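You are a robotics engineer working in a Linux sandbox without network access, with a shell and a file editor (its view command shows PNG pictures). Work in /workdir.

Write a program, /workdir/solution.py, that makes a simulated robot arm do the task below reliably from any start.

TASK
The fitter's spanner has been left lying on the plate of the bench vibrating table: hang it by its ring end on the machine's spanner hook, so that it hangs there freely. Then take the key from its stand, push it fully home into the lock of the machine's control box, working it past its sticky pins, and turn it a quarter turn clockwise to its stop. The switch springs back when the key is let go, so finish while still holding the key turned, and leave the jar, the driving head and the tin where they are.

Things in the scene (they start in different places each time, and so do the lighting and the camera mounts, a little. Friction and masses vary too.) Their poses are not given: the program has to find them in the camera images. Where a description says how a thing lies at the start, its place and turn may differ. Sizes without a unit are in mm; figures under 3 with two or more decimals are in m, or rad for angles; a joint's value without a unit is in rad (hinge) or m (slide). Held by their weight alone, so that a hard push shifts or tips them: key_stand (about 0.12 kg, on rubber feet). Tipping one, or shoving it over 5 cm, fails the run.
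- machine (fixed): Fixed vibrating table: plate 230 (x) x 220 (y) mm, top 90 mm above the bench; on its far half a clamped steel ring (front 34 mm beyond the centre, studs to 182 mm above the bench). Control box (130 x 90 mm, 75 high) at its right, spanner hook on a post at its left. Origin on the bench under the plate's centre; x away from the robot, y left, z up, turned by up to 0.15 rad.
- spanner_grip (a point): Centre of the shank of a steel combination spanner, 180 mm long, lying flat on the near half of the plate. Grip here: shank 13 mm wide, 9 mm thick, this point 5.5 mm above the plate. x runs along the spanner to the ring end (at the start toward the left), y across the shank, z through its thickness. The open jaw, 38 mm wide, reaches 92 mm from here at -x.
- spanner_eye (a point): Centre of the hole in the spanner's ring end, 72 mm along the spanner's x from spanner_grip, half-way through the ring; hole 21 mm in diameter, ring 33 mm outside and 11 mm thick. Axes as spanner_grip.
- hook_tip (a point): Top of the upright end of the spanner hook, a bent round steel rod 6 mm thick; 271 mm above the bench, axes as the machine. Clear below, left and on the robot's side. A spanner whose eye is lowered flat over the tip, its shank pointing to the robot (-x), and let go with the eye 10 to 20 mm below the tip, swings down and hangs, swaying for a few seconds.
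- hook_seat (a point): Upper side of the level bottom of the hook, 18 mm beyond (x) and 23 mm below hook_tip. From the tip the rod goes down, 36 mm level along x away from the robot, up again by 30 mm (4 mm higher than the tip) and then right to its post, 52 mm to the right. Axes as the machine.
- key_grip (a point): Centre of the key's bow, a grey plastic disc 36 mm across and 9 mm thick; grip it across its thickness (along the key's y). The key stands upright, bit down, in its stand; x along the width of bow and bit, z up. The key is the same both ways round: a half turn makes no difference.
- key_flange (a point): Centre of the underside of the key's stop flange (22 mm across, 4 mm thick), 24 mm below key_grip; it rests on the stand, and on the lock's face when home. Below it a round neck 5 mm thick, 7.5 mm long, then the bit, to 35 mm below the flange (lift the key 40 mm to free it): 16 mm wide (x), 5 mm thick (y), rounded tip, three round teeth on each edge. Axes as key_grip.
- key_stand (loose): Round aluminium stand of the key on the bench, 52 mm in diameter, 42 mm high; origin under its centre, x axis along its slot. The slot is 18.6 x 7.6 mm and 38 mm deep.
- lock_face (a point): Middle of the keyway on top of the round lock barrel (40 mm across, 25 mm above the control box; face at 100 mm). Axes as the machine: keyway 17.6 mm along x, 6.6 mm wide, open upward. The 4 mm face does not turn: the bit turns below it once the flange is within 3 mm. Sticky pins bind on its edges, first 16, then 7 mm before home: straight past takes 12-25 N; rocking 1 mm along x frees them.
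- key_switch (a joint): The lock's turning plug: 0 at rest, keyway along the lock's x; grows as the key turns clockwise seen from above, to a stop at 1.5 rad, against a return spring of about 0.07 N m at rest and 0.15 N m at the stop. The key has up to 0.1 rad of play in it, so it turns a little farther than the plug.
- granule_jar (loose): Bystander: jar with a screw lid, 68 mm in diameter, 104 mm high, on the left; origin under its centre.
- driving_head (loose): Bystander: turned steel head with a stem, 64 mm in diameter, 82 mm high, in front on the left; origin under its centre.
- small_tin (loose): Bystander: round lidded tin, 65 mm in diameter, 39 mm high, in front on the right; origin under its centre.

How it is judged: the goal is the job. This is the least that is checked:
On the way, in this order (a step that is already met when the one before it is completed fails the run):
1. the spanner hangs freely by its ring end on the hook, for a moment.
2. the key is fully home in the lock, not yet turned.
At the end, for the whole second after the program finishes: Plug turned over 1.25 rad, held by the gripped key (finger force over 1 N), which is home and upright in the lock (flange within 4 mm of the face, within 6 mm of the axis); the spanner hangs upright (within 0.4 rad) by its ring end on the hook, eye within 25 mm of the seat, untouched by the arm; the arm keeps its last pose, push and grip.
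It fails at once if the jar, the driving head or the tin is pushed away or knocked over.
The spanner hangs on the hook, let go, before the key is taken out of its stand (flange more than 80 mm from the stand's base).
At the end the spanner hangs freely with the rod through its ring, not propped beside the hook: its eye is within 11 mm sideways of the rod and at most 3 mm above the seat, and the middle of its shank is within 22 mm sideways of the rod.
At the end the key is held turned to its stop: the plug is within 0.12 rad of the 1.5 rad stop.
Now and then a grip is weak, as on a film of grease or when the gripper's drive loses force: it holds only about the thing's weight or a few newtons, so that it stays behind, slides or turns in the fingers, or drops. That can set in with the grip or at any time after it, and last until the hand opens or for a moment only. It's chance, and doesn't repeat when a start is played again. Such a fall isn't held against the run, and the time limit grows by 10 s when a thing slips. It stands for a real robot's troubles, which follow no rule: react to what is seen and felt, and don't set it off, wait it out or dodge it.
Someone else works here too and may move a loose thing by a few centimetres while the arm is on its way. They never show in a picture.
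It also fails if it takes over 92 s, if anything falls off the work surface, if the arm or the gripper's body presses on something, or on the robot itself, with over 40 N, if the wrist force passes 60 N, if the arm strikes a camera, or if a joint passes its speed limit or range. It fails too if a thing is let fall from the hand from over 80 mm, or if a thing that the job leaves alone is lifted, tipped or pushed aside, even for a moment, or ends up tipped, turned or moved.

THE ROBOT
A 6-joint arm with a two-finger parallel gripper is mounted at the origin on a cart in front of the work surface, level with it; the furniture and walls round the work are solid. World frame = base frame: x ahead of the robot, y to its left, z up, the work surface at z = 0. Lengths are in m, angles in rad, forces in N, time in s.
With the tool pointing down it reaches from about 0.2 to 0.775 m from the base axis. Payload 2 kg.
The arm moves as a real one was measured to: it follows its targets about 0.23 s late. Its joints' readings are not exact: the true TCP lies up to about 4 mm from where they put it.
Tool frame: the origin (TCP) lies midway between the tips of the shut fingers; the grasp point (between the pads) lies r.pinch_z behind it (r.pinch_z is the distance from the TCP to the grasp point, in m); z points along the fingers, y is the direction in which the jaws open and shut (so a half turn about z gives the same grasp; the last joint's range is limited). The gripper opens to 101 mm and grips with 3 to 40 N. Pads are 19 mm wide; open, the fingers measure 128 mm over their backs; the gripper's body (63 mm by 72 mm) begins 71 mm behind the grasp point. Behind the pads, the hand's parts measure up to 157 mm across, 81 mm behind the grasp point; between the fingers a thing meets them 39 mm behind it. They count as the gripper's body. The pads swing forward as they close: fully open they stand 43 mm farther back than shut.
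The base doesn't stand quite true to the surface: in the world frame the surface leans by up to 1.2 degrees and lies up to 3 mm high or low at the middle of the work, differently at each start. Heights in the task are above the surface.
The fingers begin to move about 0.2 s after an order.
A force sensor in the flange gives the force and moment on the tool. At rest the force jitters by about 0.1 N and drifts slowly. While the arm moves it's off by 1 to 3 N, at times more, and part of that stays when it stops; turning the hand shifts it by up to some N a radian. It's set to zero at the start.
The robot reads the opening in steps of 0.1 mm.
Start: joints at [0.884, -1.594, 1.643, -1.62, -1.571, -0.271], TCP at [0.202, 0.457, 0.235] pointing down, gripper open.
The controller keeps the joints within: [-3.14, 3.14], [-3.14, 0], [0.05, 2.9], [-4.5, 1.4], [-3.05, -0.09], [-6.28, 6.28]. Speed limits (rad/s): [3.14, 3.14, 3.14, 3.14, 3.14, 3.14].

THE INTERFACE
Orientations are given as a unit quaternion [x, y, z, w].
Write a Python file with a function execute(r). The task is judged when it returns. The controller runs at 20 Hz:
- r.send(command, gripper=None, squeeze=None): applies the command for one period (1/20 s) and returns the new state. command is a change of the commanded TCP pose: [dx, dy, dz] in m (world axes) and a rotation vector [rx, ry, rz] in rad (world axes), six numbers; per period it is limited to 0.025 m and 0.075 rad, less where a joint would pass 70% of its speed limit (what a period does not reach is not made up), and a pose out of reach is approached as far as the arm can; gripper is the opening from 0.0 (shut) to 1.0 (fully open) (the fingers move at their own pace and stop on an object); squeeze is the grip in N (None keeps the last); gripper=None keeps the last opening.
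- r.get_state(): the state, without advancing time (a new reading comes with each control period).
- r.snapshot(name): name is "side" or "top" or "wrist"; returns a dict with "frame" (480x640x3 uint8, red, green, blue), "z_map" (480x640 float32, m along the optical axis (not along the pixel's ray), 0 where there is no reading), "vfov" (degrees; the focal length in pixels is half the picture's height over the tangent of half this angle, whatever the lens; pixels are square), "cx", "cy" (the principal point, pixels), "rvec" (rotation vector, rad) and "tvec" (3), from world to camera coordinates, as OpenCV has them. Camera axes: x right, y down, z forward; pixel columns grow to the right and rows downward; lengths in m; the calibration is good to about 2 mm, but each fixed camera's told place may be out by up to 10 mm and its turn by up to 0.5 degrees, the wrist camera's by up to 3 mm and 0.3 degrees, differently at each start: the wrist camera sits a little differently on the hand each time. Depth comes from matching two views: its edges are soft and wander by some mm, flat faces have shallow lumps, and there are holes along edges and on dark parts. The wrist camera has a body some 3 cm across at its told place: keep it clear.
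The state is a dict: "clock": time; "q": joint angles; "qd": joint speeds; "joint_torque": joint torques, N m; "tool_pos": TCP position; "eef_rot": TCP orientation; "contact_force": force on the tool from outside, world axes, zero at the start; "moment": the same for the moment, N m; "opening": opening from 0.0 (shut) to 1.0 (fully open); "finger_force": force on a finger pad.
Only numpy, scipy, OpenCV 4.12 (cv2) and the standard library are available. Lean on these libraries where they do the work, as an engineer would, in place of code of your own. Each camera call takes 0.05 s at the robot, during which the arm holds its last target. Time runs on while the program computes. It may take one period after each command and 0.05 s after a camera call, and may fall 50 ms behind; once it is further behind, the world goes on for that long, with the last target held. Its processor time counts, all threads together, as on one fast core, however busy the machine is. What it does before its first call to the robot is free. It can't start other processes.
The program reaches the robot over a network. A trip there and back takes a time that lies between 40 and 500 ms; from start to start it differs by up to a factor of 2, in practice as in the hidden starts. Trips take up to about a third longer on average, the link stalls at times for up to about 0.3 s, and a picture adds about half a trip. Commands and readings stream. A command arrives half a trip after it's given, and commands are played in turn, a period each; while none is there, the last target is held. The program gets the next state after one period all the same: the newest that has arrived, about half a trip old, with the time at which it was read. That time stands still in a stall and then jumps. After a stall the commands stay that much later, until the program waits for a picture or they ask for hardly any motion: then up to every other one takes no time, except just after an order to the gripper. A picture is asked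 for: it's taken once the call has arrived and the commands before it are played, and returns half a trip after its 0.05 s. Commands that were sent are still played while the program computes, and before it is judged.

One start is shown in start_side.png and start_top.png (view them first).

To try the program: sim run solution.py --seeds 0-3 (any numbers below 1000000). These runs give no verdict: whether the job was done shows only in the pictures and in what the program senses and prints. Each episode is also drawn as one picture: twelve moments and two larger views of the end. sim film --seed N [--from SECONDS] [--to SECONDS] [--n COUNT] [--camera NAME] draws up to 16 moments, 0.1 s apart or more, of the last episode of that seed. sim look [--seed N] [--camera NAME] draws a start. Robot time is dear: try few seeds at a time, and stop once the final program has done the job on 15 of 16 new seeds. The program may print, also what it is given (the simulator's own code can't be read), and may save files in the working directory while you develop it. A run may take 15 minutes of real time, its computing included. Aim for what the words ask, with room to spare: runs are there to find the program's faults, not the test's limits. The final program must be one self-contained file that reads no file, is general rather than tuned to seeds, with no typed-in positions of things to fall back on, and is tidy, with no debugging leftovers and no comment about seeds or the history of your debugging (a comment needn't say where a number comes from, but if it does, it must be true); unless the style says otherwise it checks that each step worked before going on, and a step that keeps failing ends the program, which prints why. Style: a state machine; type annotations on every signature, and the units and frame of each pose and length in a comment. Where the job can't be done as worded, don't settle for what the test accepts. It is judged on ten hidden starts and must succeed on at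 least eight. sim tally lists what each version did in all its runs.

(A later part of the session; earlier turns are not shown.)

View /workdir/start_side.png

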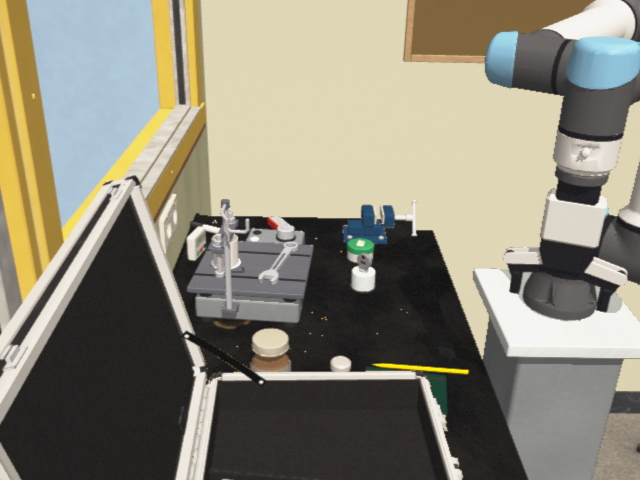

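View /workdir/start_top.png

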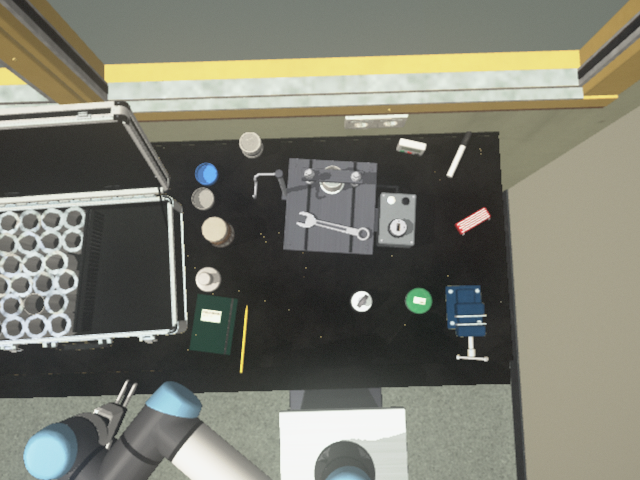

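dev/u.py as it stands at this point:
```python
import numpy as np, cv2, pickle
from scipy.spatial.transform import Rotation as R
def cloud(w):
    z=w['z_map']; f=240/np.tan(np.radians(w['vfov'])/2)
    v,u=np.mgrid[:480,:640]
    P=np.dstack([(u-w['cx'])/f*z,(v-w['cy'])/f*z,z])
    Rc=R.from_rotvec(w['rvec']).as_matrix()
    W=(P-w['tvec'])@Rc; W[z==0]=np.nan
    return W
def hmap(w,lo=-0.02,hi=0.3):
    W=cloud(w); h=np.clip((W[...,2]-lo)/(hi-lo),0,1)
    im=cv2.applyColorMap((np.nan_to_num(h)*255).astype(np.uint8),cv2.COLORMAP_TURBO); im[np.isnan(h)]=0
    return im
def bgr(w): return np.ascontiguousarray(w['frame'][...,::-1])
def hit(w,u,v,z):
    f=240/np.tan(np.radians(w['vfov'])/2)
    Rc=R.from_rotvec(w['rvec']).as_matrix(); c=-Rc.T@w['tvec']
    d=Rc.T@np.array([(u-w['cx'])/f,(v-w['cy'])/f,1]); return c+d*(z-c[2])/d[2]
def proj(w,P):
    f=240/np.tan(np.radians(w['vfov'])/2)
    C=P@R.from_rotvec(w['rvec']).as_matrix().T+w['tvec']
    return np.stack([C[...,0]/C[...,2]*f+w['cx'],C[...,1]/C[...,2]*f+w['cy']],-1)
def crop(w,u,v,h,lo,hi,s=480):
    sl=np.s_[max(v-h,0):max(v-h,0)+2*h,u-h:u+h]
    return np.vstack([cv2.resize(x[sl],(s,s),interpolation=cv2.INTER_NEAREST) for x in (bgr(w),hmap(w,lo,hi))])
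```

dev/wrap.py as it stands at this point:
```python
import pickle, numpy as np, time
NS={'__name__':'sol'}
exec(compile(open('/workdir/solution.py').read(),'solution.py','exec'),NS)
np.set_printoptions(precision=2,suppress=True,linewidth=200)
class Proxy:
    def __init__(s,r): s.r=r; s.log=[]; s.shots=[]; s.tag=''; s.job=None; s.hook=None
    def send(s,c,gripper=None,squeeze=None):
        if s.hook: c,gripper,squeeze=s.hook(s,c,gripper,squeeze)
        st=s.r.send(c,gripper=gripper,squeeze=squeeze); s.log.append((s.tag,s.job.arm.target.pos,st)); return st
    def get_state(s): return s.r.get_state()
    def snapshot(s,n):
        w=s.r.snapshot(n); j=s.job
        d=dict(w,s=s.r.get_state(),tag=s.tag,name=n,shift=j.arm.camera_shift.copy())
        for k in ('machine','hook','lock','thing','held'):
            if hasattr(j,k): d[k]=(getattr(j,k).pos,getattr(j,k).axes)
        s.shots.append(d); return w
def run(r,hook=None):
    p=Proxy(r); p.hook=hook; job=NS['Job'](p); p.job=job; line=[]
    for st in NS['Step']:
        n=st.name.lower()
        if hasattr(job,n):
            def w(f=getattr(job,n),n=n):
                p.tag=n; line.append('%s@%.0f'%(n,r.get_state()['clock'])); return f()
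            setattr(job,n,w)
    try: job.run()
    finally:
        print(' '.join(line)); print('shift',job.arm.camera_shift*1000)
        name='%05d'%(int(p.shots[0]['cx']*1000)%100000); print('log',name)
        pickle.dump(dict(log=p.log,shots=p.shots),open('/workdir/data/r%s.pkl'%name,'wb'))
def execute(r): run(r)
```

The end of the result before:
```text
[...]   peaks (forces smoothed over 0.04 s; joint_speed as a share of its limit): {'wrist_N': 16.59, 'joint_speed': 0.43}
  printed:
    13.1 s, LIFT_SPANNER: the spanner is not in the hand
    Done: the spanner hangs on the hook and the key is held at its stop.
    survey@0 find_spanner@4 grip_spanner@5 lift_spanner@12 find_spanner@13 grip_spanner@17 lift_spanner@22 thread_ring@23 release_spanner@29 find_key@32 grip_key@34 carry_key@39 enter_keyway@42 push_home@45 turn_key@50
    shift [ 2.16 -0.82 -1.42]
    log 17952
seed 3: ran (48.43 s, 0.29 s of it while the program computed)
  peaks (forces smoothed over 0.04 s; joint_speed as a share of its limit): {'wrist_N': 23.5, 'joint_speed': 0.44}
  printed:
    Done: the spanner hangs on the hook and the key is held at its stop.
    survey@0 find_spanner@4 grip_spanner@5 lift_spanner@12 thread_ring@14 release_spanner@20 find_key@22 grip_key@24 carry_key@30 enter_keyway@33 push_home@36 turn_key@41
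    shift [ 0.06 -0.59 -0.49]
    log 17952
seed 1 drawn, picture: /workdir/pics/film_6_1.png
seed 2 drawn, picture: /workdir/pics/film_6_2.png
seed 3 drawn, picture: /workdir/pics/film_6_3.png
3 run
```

```bash
cd /workdir; sed -i "s/p.shots\[0\]\['cx'\]\*1000/p.shots[0]['tvec'][1]*1e7/" dev/wrap.py; cat > dev/lg.py <<'E'
import sys; sys.path.insert(0,'dev')
from u import *
np.set_printoptions(precision=2,suppress=True,linewidth=200)
d=pickle.load(open('data/r%s.pkl'%sys.argv[1],'rb')); t0,t1,k=float(sys.argv[2]),float(sys.argv[3]),int(sys.argv[4])
for tag,p,s in d['log'][::k]:
    if t0<=s['clock']<=t1: print(tag[:9],'%.2f'%s['clock'],np.round(p*1000,1),np.round((s['tool_pos']-p)*1000,1),'%.3f'%R.from_quat(s['eef_rot']).as_euler('ZYX')[0],np.round(s['contact_force'],1),'%.2f %.1f %.1f'%(s['moment'][2],s['opening']*101,s['finger_force']))
E
cat > dev/sh.py <<'E'
import sys; sys.path.insert(0,'dev')
from u import *
d=pickle.load(open('data/r%s.pkl'%sys.argv[1],'rb')); t0,t1=float(sys.argv[2]),float(sys.argv[3])
ims=[]
for i,w in enumerate(d['shots']):
    if t0<=w['s']['clock']<=t1:
        a=cv2.resize(bgr(w),(480,360)); cv2.putText(a,'%d %s %.1f'%(i,w['tag'],w['s']['clock']),(5,350),0,.6,(0,255,255),2); ims.append(a)
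while len(ims)%4: ims.append(ims[0]*0)
cv2.imwrite('m.png',np.vstack([np.hstack(ims[i:i+4]) for i in range(0,len(ims),4)]))
E
python3 dev/lg.py 17952 35.5 49 4; python3 dev/sh.py 17952 0 99; sim film --seed 2 --from 29.5 --to 57 --n 12 --camera side
```

View /workdir/pics/film_6_2.png

View /workdir/m.png

```text
grip_key 35.51 [437.1  80.7  91.3] [ 0.2 -0.1  8.3] -0.004 [-1.8 -0.7 -0.6] -0.01 30.1 0.0
grip_key 35.71 [437.1  80.7  91.3] [ 0.  -0.   1.6] -0.004 [-1.  -0.7 -0.1] -0.02 30.1 0.0
grip_key 35.91 [437.1  80.7  91.3] [ 0.  -0.   0.3] -0.004 [-1.  -0.4  0.2] -0.02 30.1 0.0
grip_key 36.34 [436.4  78.2  87.8] [0.7 2.5 3.5] -0.004 [-1.  -0.6  0.4] -0.01 30.1 0.0
grip_key 36.55 [436.4  78.2  81.5] [0.3 1.1 7.9] -0.050 [-0.9 -0.5  0.6] -0.03 30.1 0.0
grip_key 36.75 [436.5  78.4  67.8] [ 0.   0.1 16.7] -0.083 [-1.7 -1.   0.8] -0.03 30.1 0.0
grip_key 36.95 [436.6  78.5  54. ] [ 0.  -0.2 19.8] -0.090 [-2.  -0.1  0. ] -0.02 30.1 0.0
grip_key 37.15 [436.7  78.6  47.8] [ 0.  -0.1 12.8] -0.092 [-0.1 -1.  -0.8] -0.02 30.1 0.0
grip_key 37.35 [436.7  78.6  47.8] [ 0.  -0.   3.5] -0.092 [-1.4  0.3  0.7] -0.03 30.1 0.0
grip_key 37.55 [436.7  78.6  47.8] [-0.  -0.   0.7] -0.092 [-1.5 -0.6  0.5] -0.03 30.1 0.0
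grip_key 37.75 [436.7  78.6  47.8] [-0.  -0.   0.1] -0.092 [-1.3 -0.7  0.6] -0.01 30.1 0.0
grip_key 37.95 [436.7  78.6  47.8] [-0.  0.  0.] -0.092 [-1.5 -0.9  0.6] -0.01 30.1 0.0
grip_key 38.15 [436.7  78.6  47.8] [0. 0. 0.] -0.092 [-1.3 -0.5  1.9] 0.01 9.1 1.2
grip_key 38.35 [436.7  78.6  47.8] [0.2 0.1 0.2] -0.092 [-1.8 -0.2  3.7] -0.01 8.1 34.0
grip_key 38.55 [436.6  78.5  51.5] [ 0.2  0.1 -3.5] -0.092 [-1.6 -0.2  3.6] -0.00 8.1 34.0
grip_key 38.75 [436.5  78.4  64.4] [ -0.    0.2 -14.6] -0.092 [-1.7 -0.  -1.3] -0.01 8.0 34.1
grip_key 38.95 [436.4  78.2  79.9] [  0.1   0.2 -21.1] -0.092 [-0.9 -1.3 -0.9] -0.03 8.0 34.1
grip_key 39.15 [436.4  78.1  91.1] [  0.2   0.2 -18.4] -0.092 [-0.9 -0.4 -1.2] -0.02 8.0 34.1
carry_key 39.35 [436.3  78.   99.1] [  0.2   0.1 -13.8] -0.092 [-0.6 -1.2 -0.3] -0.02 8.0 34.1
carry_key 39.55 [436.1  77.7 135.6] [  0.2   0.4 -41. ] -0.092 [-0.9 -0.6 -2.1] -0.02 8.0 34.1
carry_key 39.75 [435.8  77.3 172.2] [  0.6   0.5 -52.3] -0.092 [-1.1 -0.4 -1.3] -0.01 8.0 34.1
carry_key 39.95 [438.7  71.2 178.5] [ -2.    6.2 -23.7] -0.092 [-2.  -0.3  0.5] -0.01 8.0 34.1
carry_key 40.15 [458.4  29.9 178.2] [-20.5  43.9  -4.9] -0.092 [-1.6 -0.8 -0.4] -0.01 8.0 34.2
carry_key 40.34 [488.8 -33.7 177.7] [-38.8  82.9  -0.3] -0.095 [-2. -0. -1.] -0.03 8.0 34.2
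carry_key 40.55 [520.3 -99.8 177.3] [-43.8  95.7   0.9] -0.103 [-1.7  0.3 -0.6] -0.02 8.0 34.1
carry_key 40.75 [ 543.6 -148.5  177. ] [-36.6  81.5   1.2] -0.112 [-1.3  0.   1.9] -0.02 8.0 34.1
carry_key 40.95 [ 549.9 -161.7  175.3] [-17.   39.    2.3] -0.120 [-0.3 -1.1 -0.8] -0.01 8.0 34.1
carry_key 41.15 [ 550.  -161.6  162.2] [-4.   9.  13.8] -0.124 [-1.3 -0.5 -0.5] -0.02 8.0 34.1
carry_key 41.35 [ 550.  -161.6  162.2] [-0.8  1.7  5.1] -0.124 [-1.2 -0.6 -0.6] -0.01 8.0 34.1
carry_key 41.55 [ 550.  -161.6  162.2] [-0.2  0.3  1. ] -0.124 [-0.8 -1.7 -0.1] -0.01 8.0 34.1
enter_key 41.99 [ 550.  -161.6  162.2] [-0.  0. -0.] -0.124 [-1.5 -0.5 -0.2] -0.02 8.0 34.1
enter_key 42.19 [ 555.4 -162.2  157.7] [-5.4  0.7  4.3] -0.124 [-1.6 -0.5 -0.5] -0.01 8.0 34.1
enter_key 42.39 [ 566.6 -163.7  148.6] [-13.4   1.7  11. ] -0.124 [-1.2 -1.5  0.2] -0.00 8.0 34.1
enter_key 42.59 [ 575.9 -164.8  141.1] [-14.1   1.8  11.6] -0.124 [-1.5 -1.1 -0.2] -0.02 8.0 34.1
enter_key 42.79 [ 577.4 -165.   139.8] [-6.1  0.8  4.9] -0.124 [-1.8 -0.8 -0.6] -0.03 8.0 34.1
enter_key 42.99 [ 577.4 -165.   139.8] [-1.4  0.2  1. ] -0.124 [-1.7 -1.  -0.3] -0.02 8.0 34.2
enter_key 43.19 [ 577.4 -165.   139.8] [-0.3  0.1  0.1] -0.124 [-1.5 -1.  -0.2] -0.03 8.0 34.1
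enter_key 43.39 [ 577.4 -165.   139.1] [-0.1  0.   0.8] -0.124 [-1.6 -1.  -0.4] -0.02 8.0 34.2
enter_key 43.59 [ 577.4 -165.   137.5] [-0.  -0.   1.9] -0.124 [-1.7 -0.9 -0.1] -0.01 8.0 34.1
enter_key 43.79 [ 577.4 -165.   136. ] [-0.  -0.   2.2] -0.124 [-1.1 -0.9  0. ] -0.02 8.0 34.2
enter_key 43.99 [ 577.4 -165.   134.4] [-0.  -0.   2.2] -0.124 [-1.  -0.9 -0.4] -0.02 8.0 34.2
enter_key 44.19 [ 577.4 -165.   132.9] [-0.  -0.   2.2] -0.124 [-1.4 -1.  -0.2] -0.02 8.0 34.1
enter_key 44.39 [ 577.4 -164.9  131.3] [-0.  -0.   2.2] -0.124 [-1.4 -0.5 -0.2] -0.03 8.0 34.1
enter_key 44.59 [ 577.4 -164.9  129.8] [-0.  -0.   2.2] -0.124 [-1.3 -0.5  0. ] -0.02 8.0 34.1
enter_key 44.79 [ 577.4 -164.9  128.2] [-0.  -0.   2.2] -0.124 [-1.2 -0.3 -0.1] -0.03 8.0 34.2
enter_key 44.99 [ 577.4 -164.9  127.8] [-0.   0.   1.1] -0.124 [-1.6 -1.1 -0.5] -0.02 8.0 34.2
push_home 45.44 [ 577.4 -164.9  127.8] [-0.  0. -0.] -0.124 [-1.5 -0.6 -0.2] -0.02 8.0 34.2
push_home 45.64 [ 579.1 -165.1  126.4] [-1.6  0.2  1.3] -0.124 [-1.6 -0.9 -0.1] -0.02 8.0 34.2
push_home 45.84 [ 578.3 -165.   125. ] [ 0.  -0.   1.9] -0.124 [-2.8 -0.1  0. ] -0.01 8.0 34.2
push_home 46.04 [ 576.2 -164.7  123.6] [ 2.1 -0.3  1.9] -0.124 [-2.6 -1.  -0.1] -0.01 8.0 34.2
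push_home 46.23 [ 577.1 -164.8  122.3] [ 0.  -0.   2.1] -0.124 [-1.4 -0.9 -0.6] -0.01 8.0 34.2
push_home 46.44 [ 579.1 -165.   120.9] [-2.3  0.3  2. ] -0.124 [-1.9 -1.1 -0.1] -0.03 8.0 34.2
push_home 46.64 [ 578.3 -164.9  119.5] [-0.1 -0.   2. ] -0.124 [-2.4 -0.5 -0.7] -0.01 8.0 34.2
push_home 46.84 [ 576.2 -164.7  118.1] [ 2.  -0.3  2. ] -0.124 [-3.3 -0.4  1.8] -0.02 8.0 34.4
push_home 47.04 [ 577.1 -164.7  116.8] [ 0.2 -0.1  2.3] -0.124 [-1.7 -0.4  6.2] -0.02 8.0 35.1
push_home 47.24 [ 579.2 -165.   115.8] [-1.8  0.1  2.7] -0.124 [-4.2  0.5 14.2] -0.01 8.0 36.4
push_home 47.44 [ 578.3 -164.9  115. ] [ 0.1 -0.1  1.8] -0.124 [-4.6 -0.3  5.3] 0.00 8.0 35.1
push_home 47.64 [ 576.3 -164.6  113.9] [ 2.  -0.3  1.4] -0.124 [-2.9 -1.  -0.4] -0.02 8.0 34.2
push_home 47.84 [ 577.1 -164.7  112.5] [ 0.3 -0.   1.9] -0.124 [ 1.9 -1.4 -1.5] -0.03 8.0 34.2
push_home 48.04 [ 579.2 -164.9  111.1] [-2.   0.3  2.1] -0.124 [ 0.9 -0.8 -1.1] -0.03 8.0 34.2
push_home 48.24 [ 578.4 -164.8  109.7] [-0.1  0.   2. ] -0.124 [-2.8 -0.8 -0.3] 0.00 8.0 34.4
push_home 48.44 [ 576.3 -164.6  108.3] [ 2.1 -0.4  2.2] -0.124 [-4.9  0.2  6.3] -0.00 8.0 35.5
push_home 48.64 [ 577.2 -164.7  107.3] [ 0.3 -0.2  2.4] -0.124 [-3.   0.2 11.3] -0.01 8.0 36.2
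push_home 48.84 [ 579.2 -164.9  106.6] [-1.6  0.1  2.5] -0.124 [-2.1  0.6 12.2] -0.01 8.0 36.4
picture: /workdir/pics/part_1_2.png
```

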